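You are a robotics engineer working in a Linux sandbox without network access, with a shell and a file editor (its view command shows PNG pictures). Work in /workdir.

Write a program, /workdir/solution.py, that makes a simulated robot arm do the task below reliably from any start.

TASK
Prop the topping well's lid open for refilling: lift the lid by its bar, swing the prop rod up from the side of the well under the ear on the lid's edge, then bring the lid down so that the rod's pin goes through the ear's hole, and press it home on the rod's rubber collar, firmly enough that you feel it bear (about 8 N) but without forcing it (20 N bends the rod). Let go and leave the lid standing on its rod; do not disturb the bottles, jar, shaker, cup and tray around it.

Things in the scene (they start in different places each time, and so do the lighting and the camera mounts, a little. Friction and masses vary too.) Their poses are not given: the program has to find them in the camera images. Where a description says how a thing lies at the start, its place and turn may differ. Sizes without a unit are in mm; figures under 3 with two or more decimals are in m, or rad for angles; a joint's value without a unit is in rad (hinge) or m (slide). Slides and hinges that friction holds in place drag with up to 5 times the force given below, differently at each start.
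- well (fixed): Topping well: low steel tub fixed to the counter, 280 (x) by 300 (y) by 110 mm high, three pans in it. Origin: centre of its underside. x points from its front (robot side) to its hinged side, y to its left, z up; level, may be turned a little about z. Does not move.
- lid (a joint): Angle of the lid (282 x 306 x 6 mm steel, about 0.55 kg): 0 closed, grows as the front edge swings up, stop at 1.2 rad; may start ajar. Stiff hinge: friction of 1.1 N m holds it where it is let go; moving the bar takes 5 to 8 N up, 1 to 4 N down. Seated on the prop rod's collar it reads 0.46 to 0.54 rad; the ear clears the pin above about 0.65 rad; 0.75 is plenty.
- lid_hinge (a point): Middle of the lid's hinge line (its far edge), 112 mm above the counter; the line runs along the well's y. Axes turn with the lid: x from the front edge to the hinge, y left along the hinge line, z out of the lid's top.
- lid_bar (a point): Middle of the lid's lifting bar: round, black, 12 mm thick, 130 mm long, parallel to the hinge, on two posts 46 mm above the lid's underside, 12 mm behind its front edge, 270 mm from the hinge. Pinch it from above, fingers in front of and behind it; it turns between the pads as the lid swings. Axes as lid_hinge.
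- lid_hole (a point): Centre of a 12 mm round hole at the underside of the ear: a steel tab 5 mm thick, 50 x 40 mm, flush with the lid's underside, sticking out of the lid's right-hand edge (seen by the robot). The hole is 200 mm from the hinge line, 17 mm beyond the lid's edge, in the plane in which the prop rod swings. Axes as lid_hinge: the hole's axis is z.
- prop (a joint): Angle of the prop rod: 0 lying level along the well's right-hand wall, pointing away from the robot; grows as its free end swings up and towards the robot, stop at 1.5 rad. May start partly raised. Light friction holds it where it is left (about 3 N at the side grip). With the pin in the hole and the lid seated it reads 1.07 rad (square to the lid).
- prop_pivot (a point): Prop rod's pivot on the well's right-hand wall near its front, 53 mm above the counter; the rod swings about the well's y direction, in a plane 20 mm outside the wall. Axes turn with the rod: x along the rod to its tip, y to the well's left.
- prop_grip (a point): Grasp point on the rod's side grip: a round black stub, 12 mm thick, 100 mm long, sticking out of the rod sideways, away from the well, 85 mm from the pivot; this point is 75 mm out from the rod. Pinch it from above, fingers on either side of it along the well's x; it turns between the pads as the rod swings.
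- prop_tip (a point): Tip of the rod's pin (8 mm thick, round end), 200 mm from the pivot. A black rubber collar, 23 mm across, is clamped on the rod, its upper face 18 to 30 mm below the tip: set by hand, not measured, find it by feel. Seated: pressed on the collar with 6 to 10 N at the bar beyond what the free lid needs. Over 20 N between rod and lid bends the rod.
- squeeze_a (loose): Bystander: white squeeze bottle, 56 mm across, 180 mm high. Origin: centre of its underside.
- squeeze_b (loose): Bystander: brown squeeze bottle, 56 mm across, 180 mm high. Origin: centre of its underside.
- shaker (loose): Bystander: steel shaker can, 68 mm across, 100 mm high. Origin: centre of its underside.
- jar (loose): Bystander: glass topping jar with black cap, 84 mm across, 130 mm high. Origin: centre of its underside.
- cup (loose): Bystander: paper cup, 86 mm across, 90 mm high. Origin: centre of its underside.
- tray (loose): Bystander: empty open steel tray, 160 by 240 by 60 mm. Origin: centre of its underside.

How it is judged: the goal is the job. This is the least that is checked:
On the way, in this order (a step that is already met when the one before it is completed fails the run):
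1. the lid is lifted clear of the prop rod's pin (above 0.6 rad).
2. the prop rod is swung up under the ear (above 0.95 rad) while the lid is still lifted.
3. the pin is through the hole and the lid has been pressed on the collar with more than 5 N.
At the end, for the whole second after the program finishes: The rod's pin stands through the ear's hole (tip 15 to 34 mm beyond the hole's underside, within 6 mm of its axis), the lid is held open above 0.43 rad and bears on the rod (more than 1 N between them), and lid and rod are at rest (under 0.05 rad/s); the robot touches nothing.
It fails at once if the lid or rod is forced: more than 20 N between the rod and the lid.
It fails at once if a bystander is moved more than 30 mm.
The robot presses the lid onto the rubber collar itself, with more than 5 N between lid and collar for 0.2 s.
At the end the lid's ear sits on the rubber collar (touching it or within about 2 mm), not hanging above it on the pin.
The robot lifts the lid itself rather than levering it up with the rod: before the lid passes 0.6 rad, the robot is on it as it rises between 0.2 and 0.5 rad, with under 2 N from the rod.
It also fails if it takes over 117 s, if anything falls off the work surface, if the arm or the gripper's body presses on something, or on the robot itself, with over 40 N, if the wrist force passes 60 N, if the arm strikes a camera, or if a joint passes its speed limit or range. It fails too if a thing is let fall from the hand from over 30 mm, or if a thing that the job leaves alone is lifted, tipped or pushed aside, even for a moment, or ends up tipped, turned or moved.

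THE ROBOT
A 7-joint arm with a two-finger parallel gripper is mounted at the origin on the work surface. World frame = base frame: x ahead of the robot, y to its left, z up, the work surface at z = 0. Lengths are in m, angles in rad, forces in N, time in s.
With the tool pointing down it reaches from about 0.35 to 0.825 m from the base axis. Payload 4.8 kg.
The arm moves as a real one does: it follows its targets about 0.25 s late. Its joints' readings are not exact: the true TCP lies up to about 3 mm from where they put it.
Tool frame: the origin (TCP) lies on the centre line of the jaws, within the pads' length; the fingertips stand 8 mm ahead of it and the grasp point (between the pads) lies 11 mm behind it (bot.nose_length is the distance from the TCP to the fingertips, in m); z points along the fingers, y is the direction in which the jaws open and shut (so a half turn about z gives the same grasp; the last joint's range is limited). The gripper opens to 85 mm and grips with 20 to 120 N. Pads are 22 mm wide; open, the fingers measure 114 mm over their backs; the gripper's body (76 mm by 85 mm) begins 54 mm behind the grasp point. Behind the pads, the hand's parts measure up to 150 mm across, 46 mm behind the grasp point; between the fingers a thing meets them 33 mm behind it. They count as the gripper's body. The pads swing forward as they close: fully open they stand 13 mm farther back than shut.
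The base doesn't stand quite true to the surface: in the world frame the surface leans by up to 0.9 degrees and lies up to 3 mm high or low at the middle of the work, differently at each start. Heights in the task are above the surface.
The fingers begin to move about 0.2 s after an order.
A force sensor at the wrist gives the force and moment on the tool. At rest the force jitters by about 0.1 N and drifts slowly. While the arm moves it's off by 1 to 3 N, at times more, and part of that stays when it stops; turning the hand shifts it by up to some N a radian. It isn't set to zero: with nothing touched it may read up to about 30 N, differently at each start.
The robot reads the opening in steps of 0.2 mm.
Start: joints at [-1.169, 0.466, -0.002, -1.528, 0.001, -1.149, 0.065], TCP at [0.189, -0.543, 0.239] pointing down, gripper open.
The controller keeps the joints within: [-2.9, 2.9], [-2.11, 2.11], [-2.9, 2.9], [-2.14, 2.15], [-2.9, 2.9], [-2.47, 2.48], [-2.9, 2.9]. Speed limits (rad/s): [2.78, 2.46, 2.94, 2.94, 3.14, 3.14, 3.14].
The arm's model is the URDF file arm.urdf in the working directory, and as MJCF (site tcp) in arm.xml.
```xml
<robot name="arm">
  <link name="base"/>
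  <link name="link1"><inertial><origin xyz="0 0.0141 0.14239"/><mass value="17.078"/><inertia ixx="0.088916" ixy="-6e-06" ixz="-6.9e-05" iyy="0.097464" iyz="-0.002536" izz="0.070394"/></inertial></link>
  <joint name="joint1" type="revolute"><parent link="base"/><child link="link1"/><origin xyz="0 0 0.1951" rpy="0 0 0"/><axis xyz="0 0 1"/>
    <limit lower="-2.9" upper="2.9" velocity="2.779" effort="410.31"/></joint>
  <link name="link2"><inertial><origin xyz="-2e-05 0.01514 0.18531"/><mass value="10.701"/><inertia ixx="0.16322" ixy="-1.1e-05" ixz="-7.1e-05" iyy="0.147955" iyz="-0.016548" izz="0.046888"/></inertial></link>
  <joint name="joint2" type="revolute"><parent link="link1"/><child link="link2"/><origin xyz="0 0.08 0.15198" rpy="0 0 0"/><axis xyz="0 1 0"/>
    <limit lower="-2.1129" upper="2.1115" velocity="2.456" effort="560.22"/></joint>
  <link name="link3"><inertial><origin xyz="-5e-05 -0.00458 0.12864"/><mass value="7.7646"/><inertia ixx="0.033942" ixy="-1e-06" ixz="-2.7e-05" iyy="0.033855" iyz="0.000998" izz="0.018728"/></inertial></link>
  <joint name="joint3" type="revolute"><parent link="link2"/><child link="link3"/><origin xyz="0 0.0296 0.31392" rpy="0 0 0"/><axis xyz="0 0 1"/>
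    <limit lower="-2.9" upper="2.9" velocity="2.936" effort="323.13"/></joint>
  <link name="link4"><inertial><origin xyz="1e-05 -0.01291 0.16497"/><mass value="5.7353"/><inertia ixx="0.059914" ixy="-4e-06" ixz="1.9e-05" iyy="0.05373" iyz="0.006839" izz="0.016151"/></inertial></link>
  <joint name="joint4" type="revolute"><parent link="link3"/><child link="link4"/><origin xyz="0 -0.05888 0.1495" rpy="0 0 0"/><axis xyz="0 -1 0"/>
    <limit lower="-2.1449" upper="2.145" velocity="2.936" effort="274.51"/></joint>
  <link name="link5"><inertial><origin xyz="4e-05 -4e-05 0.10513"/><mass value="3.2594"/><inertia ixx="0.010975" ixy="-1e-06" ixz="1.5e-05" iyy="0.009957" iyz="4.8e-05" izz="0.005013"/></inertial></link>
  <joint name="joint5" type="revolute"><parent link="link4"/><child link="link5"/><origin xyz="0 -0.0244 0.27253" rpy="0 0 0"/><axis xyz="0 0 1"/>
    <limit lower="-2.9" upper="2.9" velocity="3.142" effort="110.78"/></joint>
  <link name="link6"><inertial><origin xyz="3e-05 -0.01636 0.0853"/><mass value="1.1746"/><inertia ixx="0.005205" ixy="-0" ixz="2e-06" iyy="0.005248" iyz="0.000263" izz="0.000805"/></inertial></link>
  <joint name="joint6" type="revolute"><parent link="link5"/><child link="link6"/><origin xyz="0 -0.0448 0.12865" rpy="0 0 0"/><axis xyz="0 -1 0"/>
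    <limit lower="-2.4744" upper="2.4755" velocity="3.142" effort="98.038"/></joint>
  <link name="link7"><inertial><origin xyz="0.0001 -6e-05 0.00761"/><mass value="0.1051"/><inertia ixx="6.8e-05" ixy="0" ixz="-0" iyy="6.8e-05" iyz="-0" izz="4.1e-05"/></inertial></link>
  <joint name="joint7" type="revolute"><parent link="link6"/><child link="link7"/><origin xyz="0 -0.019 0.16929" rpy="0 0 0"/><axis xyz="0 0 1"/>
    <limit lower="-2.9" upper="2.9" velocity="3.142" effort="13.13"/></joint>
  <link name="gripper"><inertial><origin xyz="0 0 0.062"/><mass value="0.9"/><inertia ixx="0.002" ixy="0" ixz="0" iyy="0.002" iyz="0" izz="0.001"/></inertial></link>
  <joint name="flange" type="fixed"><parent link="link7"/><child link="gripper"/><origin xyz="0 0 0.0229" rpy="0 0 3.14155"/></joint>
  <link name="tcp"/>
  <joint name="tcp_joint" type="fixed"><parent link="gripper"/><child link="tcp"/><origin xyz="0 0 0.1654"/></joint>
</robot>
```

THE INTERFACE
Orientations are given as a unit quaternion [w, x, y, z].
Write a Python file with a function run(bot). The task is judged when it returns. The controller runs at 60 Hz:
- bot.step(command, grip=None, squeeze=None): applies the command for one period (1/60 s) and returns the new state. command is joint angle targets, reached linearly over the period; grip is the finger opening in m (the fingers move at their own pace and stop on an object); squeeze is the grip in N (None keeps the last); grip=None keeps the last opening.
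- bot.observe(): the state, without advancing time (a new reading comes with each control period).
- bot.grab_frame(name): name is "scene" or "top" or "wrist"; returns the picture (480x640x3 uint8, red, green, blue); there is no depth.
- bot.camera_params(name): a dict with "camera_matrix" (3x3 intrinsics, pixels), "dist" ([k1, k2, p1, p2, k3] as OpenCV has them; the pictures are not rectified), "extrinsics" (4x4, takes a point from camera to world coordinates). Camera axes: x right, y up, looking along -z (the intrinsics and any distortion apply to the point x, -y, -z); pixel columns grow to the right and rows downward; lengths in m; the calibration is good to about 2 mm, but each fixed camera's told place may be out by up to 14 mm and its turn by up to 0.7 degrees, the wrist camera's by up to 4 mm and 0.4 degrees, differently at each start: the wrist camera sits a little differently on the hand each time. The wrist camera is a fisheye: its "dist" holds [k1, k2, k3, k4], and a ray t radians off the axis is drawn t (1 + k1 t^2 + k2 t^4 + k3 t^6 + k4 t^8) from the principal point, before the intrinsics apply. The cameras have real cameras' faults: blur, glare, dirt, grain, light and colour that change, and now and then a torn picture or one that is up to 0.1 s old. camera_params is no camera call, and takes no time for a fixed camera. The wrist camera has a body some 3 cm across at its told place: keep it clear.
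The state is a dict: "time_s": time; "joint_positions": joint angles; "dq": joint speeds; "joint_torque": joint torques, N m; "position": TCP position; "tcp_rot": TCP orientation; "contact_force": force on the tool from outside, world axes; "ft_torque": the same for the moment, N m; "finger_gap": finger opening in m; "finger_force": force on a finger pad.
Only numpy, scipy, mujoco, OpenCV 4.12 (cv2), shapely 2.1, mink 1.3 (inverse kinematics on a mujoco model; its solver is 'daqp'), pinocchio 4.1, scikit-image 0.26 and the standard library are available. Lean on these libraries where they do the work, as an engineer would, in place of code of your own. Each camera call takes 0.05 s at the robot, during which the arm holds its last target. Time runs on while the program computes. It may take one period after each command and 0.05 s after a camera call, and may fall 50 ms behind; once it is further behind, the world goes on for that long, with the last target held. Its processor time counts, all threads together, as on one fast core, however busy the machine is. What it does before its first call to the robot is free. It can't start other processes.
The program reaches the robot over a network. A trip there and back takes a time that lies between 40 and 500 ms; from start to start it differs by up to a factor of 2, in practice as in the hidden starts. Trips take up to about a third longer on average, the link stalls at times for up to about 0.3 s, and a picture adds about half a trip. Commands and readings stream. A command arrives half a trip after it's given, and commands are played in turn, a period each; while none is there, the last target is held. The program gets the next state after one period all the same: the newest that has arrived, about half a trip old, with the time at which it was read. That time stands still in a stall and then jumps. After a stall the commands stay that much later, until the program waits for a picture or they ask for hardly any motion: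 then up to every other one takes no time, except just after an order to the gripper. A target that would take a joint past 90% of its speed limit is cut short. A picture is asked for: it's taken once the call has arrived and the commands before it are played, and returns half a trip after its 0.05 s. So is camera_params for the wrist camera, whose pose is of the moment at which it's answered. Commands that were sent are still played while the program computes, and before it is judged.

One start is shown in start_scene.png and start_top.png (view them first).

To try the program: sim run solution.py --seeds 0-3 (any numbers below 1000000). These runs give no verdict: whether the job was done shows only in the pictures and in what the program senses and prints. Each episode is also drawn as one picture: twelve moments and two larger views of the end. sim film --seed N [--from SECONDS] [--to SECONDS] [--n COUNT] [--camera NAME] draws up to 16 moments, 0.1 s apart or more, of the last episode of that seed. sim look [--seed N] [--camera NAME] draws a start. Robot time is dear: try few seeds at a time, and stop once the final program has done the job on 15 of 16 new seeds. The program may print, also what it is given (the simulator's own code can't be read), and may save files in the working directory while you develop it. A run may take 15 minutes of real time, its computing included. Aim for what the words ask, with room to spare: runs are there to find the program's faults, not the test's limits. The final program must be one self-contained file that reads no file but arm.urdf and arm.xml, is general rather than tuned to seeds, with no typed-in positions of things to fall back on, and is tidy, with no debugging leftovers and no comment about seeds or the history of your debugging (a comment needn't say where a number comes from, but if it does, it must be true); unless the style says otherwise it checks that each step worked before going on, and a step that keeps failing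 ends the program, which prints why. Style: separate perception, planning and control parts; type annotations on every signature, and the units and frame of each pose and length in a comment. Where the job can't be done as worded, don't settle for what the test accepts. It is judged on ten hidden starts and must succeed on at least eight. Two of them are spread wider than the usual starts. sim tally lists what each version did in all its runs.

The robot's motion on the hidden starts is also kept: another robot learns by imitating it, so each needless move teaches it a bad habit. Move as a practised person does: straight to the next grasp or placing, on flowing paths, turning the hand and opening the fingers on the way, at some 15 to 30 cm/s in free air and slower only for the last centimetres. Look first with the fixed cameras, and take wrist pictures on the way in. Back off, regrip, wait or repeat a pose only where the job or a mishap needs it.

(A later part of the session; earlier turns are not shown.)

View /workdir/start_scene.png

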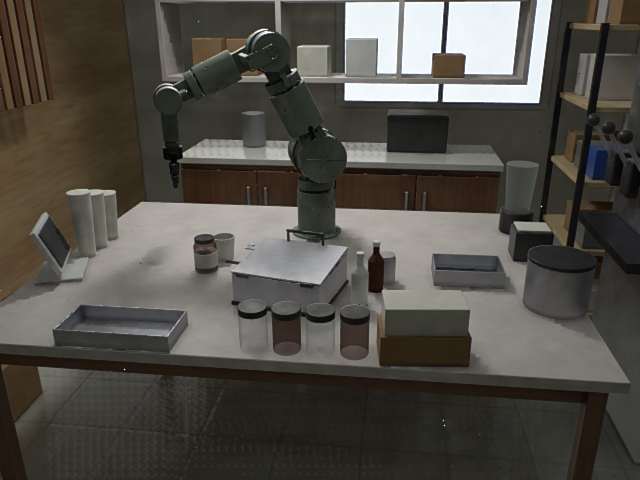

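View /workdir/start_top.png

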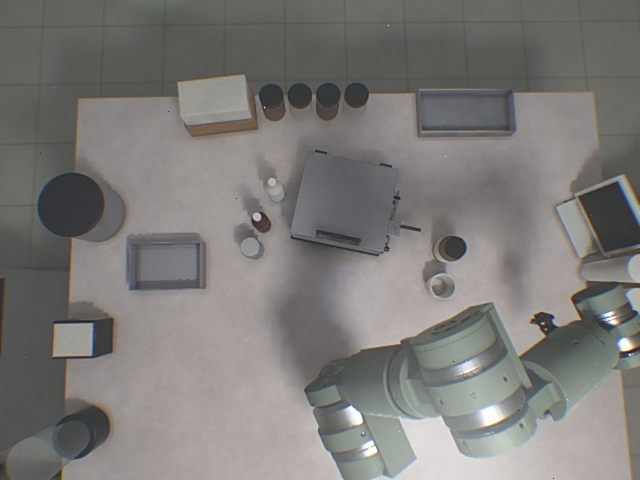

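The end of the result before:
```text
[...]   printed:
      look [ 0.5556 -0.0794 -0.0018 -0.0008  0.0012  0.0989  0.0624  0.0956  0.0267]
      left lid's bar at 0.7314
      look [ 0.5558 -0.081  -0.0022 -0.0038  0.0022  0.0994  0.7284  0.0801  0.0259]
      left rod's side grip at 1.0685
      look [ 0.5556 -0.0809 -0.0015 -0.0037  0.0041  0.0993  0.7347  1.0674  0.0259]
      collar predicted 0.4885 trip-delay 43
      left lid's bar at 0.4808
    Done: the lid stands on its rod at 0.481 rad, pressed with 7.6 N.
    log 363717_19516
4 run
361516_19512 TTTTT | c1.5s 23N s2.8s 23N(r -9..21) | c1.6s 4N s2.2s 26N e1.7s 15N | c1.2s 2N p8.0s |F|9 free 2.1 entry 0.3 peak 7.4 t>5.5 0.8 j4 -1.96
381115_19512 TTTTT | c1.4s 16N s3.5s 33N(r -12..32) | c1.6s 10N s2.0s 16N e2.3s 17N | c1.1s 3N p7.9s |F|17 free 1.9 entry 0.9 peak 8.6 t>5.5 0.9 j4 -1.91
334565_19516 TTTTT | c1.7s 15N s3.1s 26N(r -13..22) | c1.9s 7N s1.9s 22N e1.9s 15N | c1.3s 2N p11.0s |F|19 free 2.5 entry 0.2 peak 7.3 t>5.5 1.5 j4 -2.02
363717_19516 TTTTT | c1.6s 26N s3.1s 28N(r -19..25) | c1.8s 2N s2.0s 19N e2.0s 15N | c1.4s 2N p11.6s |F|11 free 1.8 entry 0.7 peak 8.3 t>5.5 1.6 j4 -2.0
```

```bash
cd /workdir; wc part1.py part2.py devwrap.py; cat part1.py
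```

```bash
cd /workdir; cat part2.py
```

```bash
cd /workdir; cat devwrap.py sm.py tl.py; sim tally
```

```text
  551  3643 28312 part1.py
  567  3426 29540 part2.py
   38   212  1836 devwrap.py
 1156  7281 59688 total
"""Prop the topping well's lid open on its rod.

Perception fits an edge model of the well to the top and wrist pictures, planning turns the fitted
poses into hand paths, and control plays those paths and presses the lid home by feel.

Units are m, rad, N and s throughout; pictures are measured in pixels (px). Frames:
  world   the robot's base frame.
  well    origin in the centre of the tub's underside, x towards the hinge, y left, z up.
  lid     origin in the middle of the hinge line; turns with the lid, z out of its top.
  rod     origin at the prop rod's pivot; turns with the rod, x towards the pin's tip.
  collar  the rod frame moved out to the collar's upper face.
  tool    origin at the TCP, z along the fingers, y along the jaws' travel.
  camera  x right, y up, looking along -z.
A pose is a 4x4 matrix that takes points from the thing's own frame to the frame named with it.
"""
from __future__ import annotations

from collections import deque
from dataclasses import dataclass
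from typing import Any, Callable

import cv2
import mink
import mujoco
import numpy as np
from numpy.typing import ArrayLike
from scipy.interpolate import BSpline
from scipy.ndimage import map_coordinates
from scipy.optimize import brentq
from scipy.spatial.transform import Rotation

Array = np.ndarray
cv2.setNumThreads(1)


class StepFailed(Exception):
    """A step of the job did not work; the message says why."""


class LostGrasp(StepFailed):
    """A handle is not, or no longer, between the fingers; worth another look and another try."""


# ======================================================================================
# Shapes
# ======================================================================================

HINGE = np.array([0.140, 0.0, 0.112])     # m, well frame
PIVOT = np.array([-0.120, -0.170, 0.053])  # m, well frame
BAR = np.array([-0.270, 0.0, 0.046])      # m, lid frame: middle of the lifting bar
HOLE = np.array([-0.200, -0.170, 0.0])    # m, lid frame: the hole at the ear's underside
GRIP = np.array([0.085, -0.075, 0.0])     # m, rod frame: grasp point on the side grip
HANDLE_RADIUS = 0.006                     # m, of the bar and of the side grip
ROD_LENGTH = 0.200                        # m, pivot to the pin's tip
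COLLAR_DEPTHS = (0.018, 0.030)            # m, range of the collar's upper face below the tip
ROD_START_RANGE = (-0.02, 0.6)            # rad, room for the rod under the shut lid's ear
OPEN_PAD_TIP = -0.005                     # m, tool z of the fingertips when fully open
MIN_REACH, MAX_REACH = 0.35, 0.825        # m from the base axis, tool pointing down

# Boxes as (low corner, high corner), m, with their edges where the wrist camera sees them.
TUB_BOX = ((-0.140, -0.150, 0.0), (0.140, 0.150, 0.110))            # well frame
FOOT_BOX = ((-0.1443, -0.1535, 0.0), (0.1443, 0.1535, 0.0115))      # well frame: black strip
PLATE_BOX = ((-0.1367, -0.162, 0.030), (-0.1033, -0.150, 0.076))    # well frame: the pivot's plate
PEG_BOX = ((0.0393, -0.1784, 0.0428), (0.0505, -0.150, 0.0487))     # well frame: the rod's rest
LID_BOX = ((-0.282, -0.1527, 0.0), (-0.0013, 0.1527, 0.006))        # lid frame
EAR_BOX = ((-0.2249, -0.1902, 0.0), (-0.1751, -0.150, 0.005))       # lid frame

EX, EY, EZ = np.eye(3)


def pose(rotation: Array, position: Array) -> Array:
    """4x4 pose from a rotation matrix and a position (m), both in the same parent frame."""
    matrix = np.eye(4)
    matrix[:3, :3], matrix[:3, 3] = rotation, position
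    return matrix


def turn(vector: Array) -> Array:
    """Rotation matrix of a rotation vector (rad)."""
    return cv2.Rodrigues(np.asarray(vector, float))[0]


def apply(transform: Array, points: Array) -> Array:
    """Points (m) taken from a pose's own frame to its parent frame."""
    return points @ transform[:3, :3].T + transform[:3, 3]


def unit(vectors: Array) -> Array:
    """The vectors scaled to length 1."""
    return vectors / np.maximum(np.linalg.norm(vectors, axis=-1, keepdims=True), 1e-12)


def lid_pose(angle: float) -> Array:
    """Pose of the lid in the well frame (m) at a hinge angle (rad)."""
    return pose(turn(angle * EY), HINGE)


def rod_pose(angle: float) -> Array:
    """Pose of the rod in the well frame (m) at a pivot angle (rad)."""
    return pose(turn(-angle * EY), PIVOT)


# ======================================================================================
# Perception
# ======================================================================================

# The estimated quantities, by their place in the state vector.
PLACE = slice(0, 3)    # m, world frame: the well's origin
LEAN = slice(3, 5)     # rad, about world x and y: the counter's lean
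YAW = 5                # rad, about the counter's normal
LID = 6                # rad
ROD = 7                # rad
COLLAR = 8             # m, the collar's upper face below the pin's tip
MOUNT = slice(9, 15)   # rad (3) and m (3), camera frame: error of the wrist camera's mount
SHOT = slice(15, 21)   # rad (3) and m (3), camera frame: error of one picture's camera pose
STATE_SIZE = 21

ON_WELL, ON_LID, ON_ROD, ON_COLLAR, ON_TOOL = range(5)


@dataclass
class View:
    """One picture with its camera."""
    grey: Array                 # brightness, 0 to 255
    matrix: Array               # 3x3 intrinsics, px
    dist: Array                 # lens distortion; four numbers mean a fisheye
    camera: Array               # told pose of the camera, world frame, m
    tool: Array | None = None   # pose of the tool, world frame, m (wrist pictures only)
    gap: float = 0.0            # m, finger opening (wrist pictures only)

    def project(self, points: Array) -> Array:
        """Pixels (N x 2) of points (N x 3, m, camera frame)."""
        flat = points[:, :2] * (1.0, -1.0) / np.maximum(-points[:, 2:], 1e-3)
        radius = np.maximum(np.linalg.norm(flat, axis=1), 1e-9)
        if len(self.dist) == 4:
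            angle = np.arctan(radius)
            scale = angle * np.polyval([*self.dist[::-1], 1.0], angle ** 2) / radius
        else:
            scale = np.polyval([*self.dist[[4, 1, 0]], 1.0], np.minimum(radius, 1.0) ** 2)
        return flat * scale[:, None] * np.diag(self.matrix)[:2] + self.matrix[:2, 2]


@dataclass
class Edges:
    """Sample points along the model's edges, one row each; vectors are in the carrying body's frame."""
    body: Array      # which body carries the sample
    point: Array     # m
    tangent: Array
    faces: Array     # N x 2 x 3: normals of the two faces that meet there
    radius: Array    # m; not 0 for the outline of a round part, whose axis `point` is on
    dark: Array      # the part is black: brightness rises across its outline
    part: Array      # name of the part
    line: Array      # number of the edge that the sample is on


class EdgeBuilder:
    """Collects the edges of simple solids; all lengths in m, in the frame of the given body."""

    def __init__(self, spacing: float) -> None:
        self.spacing = spacing
        self.rows: list[tuple] = []
        self.lines = 0

    def _add(self, part: str, body: int, dark: bool, samples: list[tuple], radius: float = 0.0) -> None:
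        self.rows += [(body, *sample, radius, dark, part, self.lines) for sample in samples]
        self.lines += 1

    def line(self, part: str, body: int, dark: bool, start: Array, end: Array,
             faces: tuple[Array, Array], radius: float = 0.0) -> None:
        length = np.linalg.norm(end - start)
        count = max(2, round(length / (self.spacing * max(1.0, length / 0.12))))
        shares = (np.arange(count) + 1.0) / (count + 1.0)
        self._add(part, body, dark, [(start + s * (end - start), unit(end - start), faces) for s in shares], radius)

    def box(self, part: str, body: int, dark: bool, box: tuple, top_only: bool = False) -> None:
        corners, axes = np.array(box), np.eye(3)
        for along, a, b in ((0, 1, 2), (1, 0, 2), (2, 0, 1)):
            for side_a, side_b in np.ndindex(2, 2):
                if top_only and (b != 2 or side_b == 0):
                    continue
                ends = corners.copy()
                ends[:, a], ends[:, b] = corners[side_a, a], corners[side_b, b]
                self.line(part, body, dark, *ends, ((2 * side_a - 1) * axes[a], (2 * side_b - 1) * axes[b]))

    def cylinder(self, part: str, body: int, dark: bool, start: ArrayLike, end: ArrayLike, radius: float) -> None:
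        for side in (radius, -radius):
            self.line(part, body, dark, np.array(start), np.array(end), (EZ, EZ), side)

    def rim(self, part: str, body: int, dark: bool, centre: Array, axis: Array, radius: float) -> None:
        """Edge of a round face that looks along `axis`; a negative radius makes it a hole's."""
        first = unit(np.cross(axis, (0.3, 0.5, 0.8)))
        spokes = [turn(a * axis) @ first for a in np.linspace(0.0, 2 * np.pi, 20, endpoint=False)]
        self._add(part, body, dark, [(centre + radius * s, np.cross(axis, s), (axis, s)) for s in spokes])

    def edges(self) -> Edges:
        return Edges(*(np.array(column) for column in zip(*self.rows)))


def build_model(spacing: float, gap: float | None = None) -> Edges:
    """The well's edges, sampled about every `spacing` m, and the fingertips' at an opening `gap` (m)."""
    model = EdgeBuilder(spacing)
    model.box("foot", ON_WELL, True, FOOT_BOX)
    model.box("plate", ON_WELL, True, PLATE_BOX)
    model.box("peg", ON_WELL, True, PEG_BOX)
    model.box("lid", ON_LID, False, LID_BOX, top_only=True)
    model.box("ear", ON_LID, False, EAR_BOX, top_only=True)
    # The radii of round parts are those at which their outlines show in wrist pictures.
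    model.rim("hole", ON_LID, False, HOLE + 0.005 * EZ, EZ, -0.0066)
    model.cylinder("bar", ON_LID, True, BAR - 0.065 * EY, BAR + 0.065 * EY, 0.0057)
    for side in (-1.0, 1.0):
        model.cylinder("hinge", ON_LID, True, (0.002, side * 0.083, 0.0), (0.002, side * 0.129, 0.0), 0.0058)
    model.cylinder("boss", ON_ROD, True, -0.007 * EY, 0.007 * EY, 0.0082)
    model.cylinder("grip", ON_ROD, True, (GRIP[0], -0.008, 0.0), (GRIP[0], -0.099, 0.0), 0.0055)
    model.rim("grip", ON_ROD, True, np.array([GRIP[0], -0.0986, 0.0]), -EY, 0.0055)
    model.cylinder("rod", ON_ROD, False, 0.015 * EX, 0.158 * EX, 0.0037)
    model.cylinder("pin", ON_ROD, False, 0.182 * EX, 0.198 * EX, 0.0036)
    model.rim("collar", ON_COLLAR, True, np.zeros(3), EX, 0.0111)
    model.rim("collar", ON_COLLAR, True, -0.009 * EX, -EX, 0.0111)
    model.cylinder("collar", ON_COLLAR, True, -0.009 * EX, np.zeros(3), 0.0111)
    if gap is not None:
        model.spacing = 0.002
        for side in (-1.0, 1.0):
            corner = np.array([0.0, side * gap / 2, OPEN_PAD_TIP])
            model.line("pad", ON_TOOL, True, corner - 0.007 * EX, corner + 0.007 * EX, (EZ, -side * EY))
            outer = corner + 0.0105 * EX
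            model.line("pad", ON_TOOL, True, outer + side * 0.001 * EY, outer + side * 0.007 * EY, (EZ, EX))
    return model.edges()


def well_pose(state: Array) -> Array:
    """Pose of the well, world frame, m."""
    return pose(turn([*state[LEAN], 0.0]) @ turn(state[YAW] * EZ), state[PLACE])


def body_poses(state: Array, view: View) -> Array:
    """Poses (5 x 4 x 4, m) of the well, lid, rod, collar and tool in the camera frame."""
    unshot = pose(turn(state[SHOT][:3]), state[SHOT][3:])
    from_world, tool = np.linalg.inv(view.camera), np.eye(4)
    if view.tool is not None:
        from_world = pose(turn(state[MOUNT][:3]), state[MOUNT][3:]) @ from_world
        tool = from_world @ view.tool
    well = unshot @ from_world @ well_pose(state)
    rod = well @ rod_pose(state[ROD])
    collar = rod @ pose(np.eye(3), (ROD_LENGTH - state[COLLAR]) * EX)
    return np.array([well, well @ lid_pose(state[LID]), rod, collar, tool])


def behind_box(points: Array, box_pose: Array, box: tuple) -> Array:
    """Which points (m, camera frame) a box hides; `box_pose` is its body's pose in the camera frame."""
    to_box = np.linalg.inv(box_pose)
    rays = points @ to_box[:3, :3].T + 1e-12
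    inner = np.array(box) + [[0.0002], [-0.0002]]
    crossings = (inner - to_box[:3, 3])[:, None, :] / rays
    enter, leave = crossings.min(0).max(1), crossings.max(0).min(1)
    return (enter < leave) & (enter < 1.0) & (leave > 0.0)


@dataclass
class Outline:
    """The edge samples that a view should show."""
    index: Array    # rows of the model
    local: Array    # m, in the carrying body's frame
    point: Array    # m, camera frame
    pixel: Array    # px
    normal: Array   # across the edge in the picture, out of the part
    dark: Array


def predict_outline(model: Edges, state: Array, view: View) -> Outline:
    """Project the model into the view and keep what is not hidden."""
    poses = body_poses(state, view)
    rotation, origin = poses[model.body, :3, :3], poses[model.body, :3, 3]
    point = np.einsum("nij,nj->ni", rotation, model.point) + origin
    tangent = np.einsum("nij,nj->ni", rotation, model.tangent)
    faces = np.einsum("nij,nkj->nki", rotation, model.faces)
    facing = np.einsum("nki,ni->nk", faces, point) < 0.0
    is_round = model.radius != 0.0
    sideways = unit(np.cross(tangent, point)) * model.radius[:, None]
    point = point + sideways
    outward = np.where(is_round[:, None], unit(sideways), faces.sum(1))
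    seen = is_round | np.where(model.dark, facing.sum(1) == 1, facing.any(1))
    for body, box in ((ON_WELL, TUB_BOX), (ON_LID, LID_BOX), (ON_LID, EAR_BOX)):
        seen &= ~behind_box(point, poses[body], box) | (model.body == ON_TOOL)

    pixel = view.project(point)
    along = view.project(point + 1e-4 * tangent) - pixel
    normal = unit(along)[:, ::-1] * (1.0, -1.0)
    normal *= np.sign(np.sum(normal * (view.project(point + 1e-4 * outward) - pixel), axis=1))[:, None]
    seen &= np.abs(np.sum(unit(point) * tangent, axis=1)) < 0.95
    seen &= (point[:, 2] < -0.03) & np.all((pixel > 6) & (pixel < np.array(view.grey.shape[::-1]) - 7), axis=1)
    if view.tool is not None:
        seen &= ~behind_hand(pixel, poses[ON_TOOL], view) | (model.body == ON_TOOL)
    local = np.einsum("nji,nj->ni", rotation, point - origin)
    index = np.flatnonzero(seen)
    return Outline(index, local[index], point[index], pixel[index], normal[index], model.dark[index])


def behind_hand(pixel: Array, tool: Array, view: View) -> Array:
    """Which pixels the gripper may cover; `tool` is the tool's pose in the camera frame (m)."""
    half = view.gap / 2 - 0.003
    left, right, palm = view.project(apply(tool, np.array(
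        [[0.015, -half, 0.008], [0.015, half, 0.008], [-0.013, 0.0, -0.004]])))
    between = (pixel[:, 0] > left[0]) & (pixel[:, 0] < right[0])
    return pixel[:, 1] > np.where(between, palm[1], min(left[1], right[1]))


class Gradients:
    """Brightness slopes of a picture, relative to the local brightness."""

    def __init__(self, grey: Array, blur: float) -> None:
        smooth = cv2.GaussianBlur(grey, (0, 0), blur)
        level = (cv2.blur(grey, (25, 25)) + 15.0) * 8.0 / blur
        self.du = cv2.Sobel(smooth, cv2.CV_32F, 1, 0) / level
        self.dv = cv2.Sobel(smooth, cv2.CV_32F, 0, 1) / level

    def across(self, pixel: Array, normal: Array) -> Array:
        """Slope along `normal` at `pixel` (px); the arrays broadcast over all but their last axis."""
        where = [pixel[..., 1], pixel[..., 0]]
        return (map_coordinates(self.du, where, order=1) * normal[..., 0]
                + map_coordinates(self.dv, where, order=1) * normal[..., 1])


def edge_evidence(slope: Array, dark: Array | bool) -> Array:
    """How much a relative slope looks like an edge, from 0 to 1."""
    strength = np.where(dark, np.maximum(slope, 0.0), np.abs(slope))
    return strength / (strength + np.where(dark, 0.08, 0.04).astype(np.float32))


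class ShiftSearch:
    """Slides a predicted outline over a picture, at half its resolution."""
    DIRECTIONS = 16

    def __init__(self, grey: Array, reach: int) -> None:
        """`reach` is the largest shift tried, px."""
        self.reach = reach // 2
        slopes = Gradients(cv2.resize(grey, None, fx=0.5, fy=0.5, interpolation=cv2.INTER_AREA), 0.7)
        self.maps = {}
        for k in range(self.DIRECTIONS):
            angle = 2 * np.pi * k / self.DIRECTIONS
            cos, sin = np.float32(np.cos(angle)), np.float32(np.sin(angle))
            slope = slopes.du * cos + slopes.dv * sin
            slope -= np.sign(slope) * np.minimum(np.abs(slope), np.abs(slopes.dv * cos - slopes.du * sin))
            for dark in (False, True):
                self.maps[k, dark] = np.pad(edge_evidence(slope, dark), self.reach)

    def best(self, outline: Outline) -> tuple[float, Array]:
        """Mean evidence at the best shift, and that shift (px)."""
        size = 2 * self.reach + 1
        total = np.zeros((size, size), np.float32)
        angles = np.arctan2(outline.normal[:, 1], outline.normal[:, 0])
        bins = np.round(angles * self.DIRECTIONS / (2 * np.pi)).astype(int) % self.DIRECTIONS
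        for (u, v), k, dark in zip((outline.pixel / 2 - 0.25).round().astype(int), bins, outline.dark):
            total += self.maps[k, bool(dark)][v:v + size, u:u + size]
        _, score, _, place = cv2.minMaxLoc(total)
        return score / max(len(bins), 1), 2.0 * (np.array(place) - self.reach)


def match_edges(outline: Outline, lines: Array, slopes: Gradients, window: float) -> tuple[Array, Array]:
    """For each sample, the offset (px, along its normal) of the picture's edge, and its evidence."""
    step = 0.5
    offsets = np.arange(-window - step, window + 1.5 * step, step)
    normal = outline.normal[:, None, None, :]
    along = normal[..., ::-1] * (1.0, -1.0)
    probes = (outline.pixel[:, None, None, :] + offsets[:, None, None] * normal
              + np.array([-1.5, 0.0, 1.5])[:, None] * along)
    slope = slopes.across(probes, normal).mean(2)
    profile = np.where(outline.dark[:, None], np.maximum(slope, 0.0), np.abs(slope))
    evidence = edge_evidence(profile, outline.dark[:, None])
    # Neighbours on the same edge vote together, which keeps grain and brush marks from winning.
    order = np.arange(len(lines))
    neighbours = (lines[:, None] == lines) & (np.abs(order[:, None] - order) <= 2)
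    votes = neighbours.astype(np.float32) @ evidence * np.exp(-0.25 * (offsets / window) ** 2)
    low, middle, high = profile[:, :-2], profile[:, 1:-1], profile[:, 2:]
    votes = np.where((middle > low) & (middle >= high), votes[:, 1:-1] * evidence[:, 1:-1], 0.0)
    pick = order, votes.argmax(1)
    curve = np.minimum(low[pick] - 2 * middle[pick] + high[pick], -1e-9)
    fraction = np.clip(0.5 * (low[pick] - high[pick]) / curve, -0.5, 0.5)
    return offsets[1:-1][pick[1]] + step * fraction, np.where(votes[pick] > 0, evidence[:, 1:-1][pick], 0.0)


def pixel_jacobian(model: Edges, outline: Outline, state: Array, view: View) -> Array:
    """How each sample's pixel moves with the state: N x 2 x STATE_SIZE, px per m or rad."""
    delta = 1e-6
    here = body_poses(state, view)
    rates = np.array([body_poses(state + delta * e, view) - here for e in np.eye(STATE_SIZE)]) / delta
    local = np.c_[outline.local, np.ones(len(outline.local))]
    motion = np.einsum("snij,nj->nis", rates[:, model.body[outline.index], :3], local)
    lens = np.stack([view.project(outline.point + delta * e) - outline.pixel for e in np.eye(3)], axis=2)
    return lens @ motion / delta


class WellTracker:
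    """Gaussian estimate of the well, its lid and rod and the wrist camera's mount, picture by picture."""
    WRIST_NOISE, FIXED_NOISE = 0.5, 0.9                  # px, of an edge's fitted place
    WRIST_SHOT = np.array([0.0015] * 3 + [0.0005] * 3)   # rad and m, standard deviations
    FIXED_SHOT = np.array([0.007] * 3 + [0.008] * 3)     # rad and m, standard deviations

    def __init__(self) -> None:
        self.state = np.zeros(STATE_SIZE)
        spread = np.ones(STATE_SIZE)
        spread[PLACE], spread[LEAN], spread[MOUNT] = (0.3, 0.3, 0.003), 0.008, [0.004] * 3 + [0.0025] * 3
        self.covariance = np.diag(spread ** 2)
        self.assume(LID, 0.05, 0.08)
        self._forget_rod()
        self.coarse = build_model(0.014)
        self.fine = build_model(0.005)

    @property
    def well(self) -> Array:
        """Pose of the well, world frame, m."""
        return well_pose(self.state)

    def assume(self, index: int, value: float, spread: float) -> None:
        """Replace one quantity by a value with a standard deviation, as after moving that joint."""
        self.state[index] = value
        self.covariance[index, :] = self.covariance[:, index] = 0.0
        self.covariance[index, index] = spread ** 2

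    def find_in_top_view(self, view: View) -> bool:
        """Search the space ahead of the robot for the well, at any likely turn."""
        start = self.state.copy()
        start[0] = 0.5 * (MIN_REACH + MAX_REACH)
        found = []
        wide, narrow = ShiftSearch(view.grey, 130), ShiftSearch(view.grey, 12)
        for yaw in np.arange(-0.8, 0.81, 0.05):
            start[YAW] = yaw
            _, guess = self._slide(wide, start, view)
            found.append(self._slide(narrow, guess, view))
        guess = max(found, key=lambda entry: entry[0])[1]
        state, covariance = self.state.copy(), self.covariance.copy()
        if not self._fit(self.coarse, view, guess, (3.0, 2.0, 2.0), ("lid", "bar", "grip")):
            return False
        # From so far above, only the well's place and turn are worth keeping.
        fitted, self.state, self.covariance = self.state, state, covariance
        for index, spread in ((0, 0.013), (1, 0.013), (YAW, 0.02)):
            self.assume(index, fitted[index], spread)
        return True

    def find_lid_in_side_view(self, view: View) -> bool:
        """Measure how far the lid is ajar, which hardly shows from above."""
        found = self._fit(self.coarse, view, self._search_lid(view, 24, 0.02), (3.0, 2.0, 2.0), ("lid", "bar"))
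        self._forget_rod()
        return found

    def find_in_wrist_view(self, view: View) -> bool:
        """First close look: search about the fixed cameras' estimate, then fit with the open fingertips."""
        model, guess = build_model(0.005, view.gap), self._search_lid(view, 56, 0.04)
        self._find_pads(model, guess, view)
        if not self._fit(model, view, guess, (5.0, 3.0, 3.0, 2.0, 1.5), ("lid", "bar", "pad"), ROD_START_RANGE):
            return False
        if self.state[LID] < 0.0:   # the lid cannot be more than shut
            self.state -= self.covariance[LID] / self.covariance[LID, LID] * self.state[LID]
        return True

    def update(self, view: View, needed: tuple[str, ...], rod_range: tuple[float, float] | None = None) -> bool:
        """Refine with a further wrist picture, searching `rod_range` (rad) for the rod if it is given."""
        if self.covariance[LID, LID] > 0.02 ** 2:
            guess = self._search_lid(view, 10, 0.02)
        else:
            _, guess = self._slide(ShiftSearch(view.grey, 10), self.state, view)
        return self._fit(self.fine, view, guess, (4.0, 3.0, 2.0, 2.0, 1.5), needed, rod_range)

    def _forget_rod(self) -> None:
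        self.assume(ROD, 0.15, 0.2)
        self.assume(COLLAR, float(np.mean(COLLAR_DEPTHS)), 0.004)

    def _search_lid(self, view: View, reach: int, step: float) -> Array:
        """Best state over shifts of up to `reach` px and the lid's likely angles, `step` rad apart."""
        search, found = ShiftSearch(view.grey, reach), []
        doubt = 4.0 * np.sqrt(self.covariance[LID, LID])
        for lid in np.arange(max(0.0, self.state[LID] - doubt), max(step, self.state[LID] + doubt), step):
            start = self.state.copy()
            start[LID] = lid
            found.append(self._slide(search, start, view))
        return max(found, key=lambda entry: entry[0])[1]

    def _slide(self, search: ShiftSearch, state: Array, view: View) -> tuple[float, Array]:
        """Move the well over the counter to where its outline suits the picture best."""
        outline = predict_outline(self.coarse, state, view)
        if len(outline.index) == 0:
            return 0.0, state
        score, shift = search.best(outline)
        moves = body_poses(state, view)[ON_WELL, :3, :3] @ well_pose(state)[:2, :3].T
        rates = [np.mean(view.project(outline.point + 1e-3 * m) - outline.pixel, axis=0) / 1e-3 for m in moves.T]
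        moved = state.copy()
        moved[:2] += np.linalg.solve(np.transpose(rates), shift)
        return score, moved

    @staticmethod
    def _find_pads(model: Edges, state: Array, view: View) -> None:
        """Shift the camera's mount in `state` until the fingertips line up; the well keeps its pixels."""
        outline = predict_outline(model, state, view)
        pads = model.body[outline.index] == ON_TOOL
        tips = Outline(*(column[pads] for column in vars(outline).values()))
        _, shift = ShiftSearch(view.grey, 20).best(tips)
        offset = np.r_[shift * (1.0, -1.0) * -tips.point[:, 2].mean() / view.matrix[0, 0], 0.0]
        state[MOUNT][3:] += offset
        state[PLACE] -= view.camera[:3, :3] @ offset

    @staticmethod
    def _find_rod(model: Edges, state: Array, view: View, slopes: Gradients, span: tuple[float, float]) -> None:
        """Set the rod's angle and the collar's place in `state` to those the picture suits best."""
        on_rod = np.isin(model.part, ("grip", "collar", "pin"))
        parts = Edges(*(column[on_rod] for column in vars(model).values()))

        def evidence(index: int, value: float) -> float:
            trial = state.copy()
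            trial[index] = value
            outline = predict_outline(parts, trial, view)
            found = edge_evidence(slopes.across(outline.pixel, outline.normal), outline.dark)
            return float(found.sum() / (len(found) + 5.0))

        state[ROD] = max(np.arange(*span, 0.015), key=lambda angle: evidence(ROD, angle))
        state[COLLAR] = max(np.linspace(*COLLAR_DEPTHS, 7), key=lambda depth: evidence(COLLAR, depth))

    def _fit(self, model: Edges, view: View, guess: Array, windows: tuple[float, ...],
             needed: tuple[str, ...], rod_range: tuple[float, float] | None = None) -> bool:
        """Pull the model onto the picture's edges, searched within shrinking `windows` (px).

        The result is kept only if each of the `needed` parts is really found in the picture.
        """
        noise, shot = (self.FIXED_NOISE, self.FIXED_SHOT) if view.tool is None else (self.WRIST_NOISE, self.WRIST_SHOT)
        prior = self.covariance.copy()
        prior[SHOT, :] = prior[:, SHOT] = 0.0
        prior[SHOT, SHOT] = np.diag(shot ** 2)
        prior_information = np.linalg.inv(prior)
        slopes, state = Gradients(view.grey, 0.9), guess.copy()
        for round_number, window in enumerate(windows):
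            if rod_range is not None and round_number == 2:
                self._find_rod(model, state, view, Gradients(view.grey, 1.5), rod_range)
            outline = predict_outline(model, state, view)
            if len(outline.index) < 20:
                return False
            lines = model.line[outline.index]
            offset, evidence = match_edges(outline, lines, slopes, window)
            rows = np.einsum("ni,nis->ns", outline.normal, pixel_jacobian(model, outline, state, view))
            trust = evidence ** 2 / (noise ** 2 * np.sqrt(np.bincount(lines)[lines]))
            miss = offset
            for _ in range(6):
                weight = trust / (1.0 + (miss / (0.4 * window)) ** 2)
                information = prior_information + rows.T @ (weight[:, None] * rows)
                change = np.linalg.solve(
                    information, rows.T @ (weight * offset) + prior_information @ (self.state - state))
                miss = offset - rows @ change
            state += change
        hit, parts = (evidence > 0.25) & (np.abs(miss) < 0.7 * windows[-1]), model.part[outline.index]
        if any(hit[parts == name].sum() < max(3.0, 0.35 * np.sum(parts == name)) for name in needed):
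            return False
        state[SHOT] = 0.0
        self.state, self.covariance = state, np.linalg.inv(information)
        return True
```

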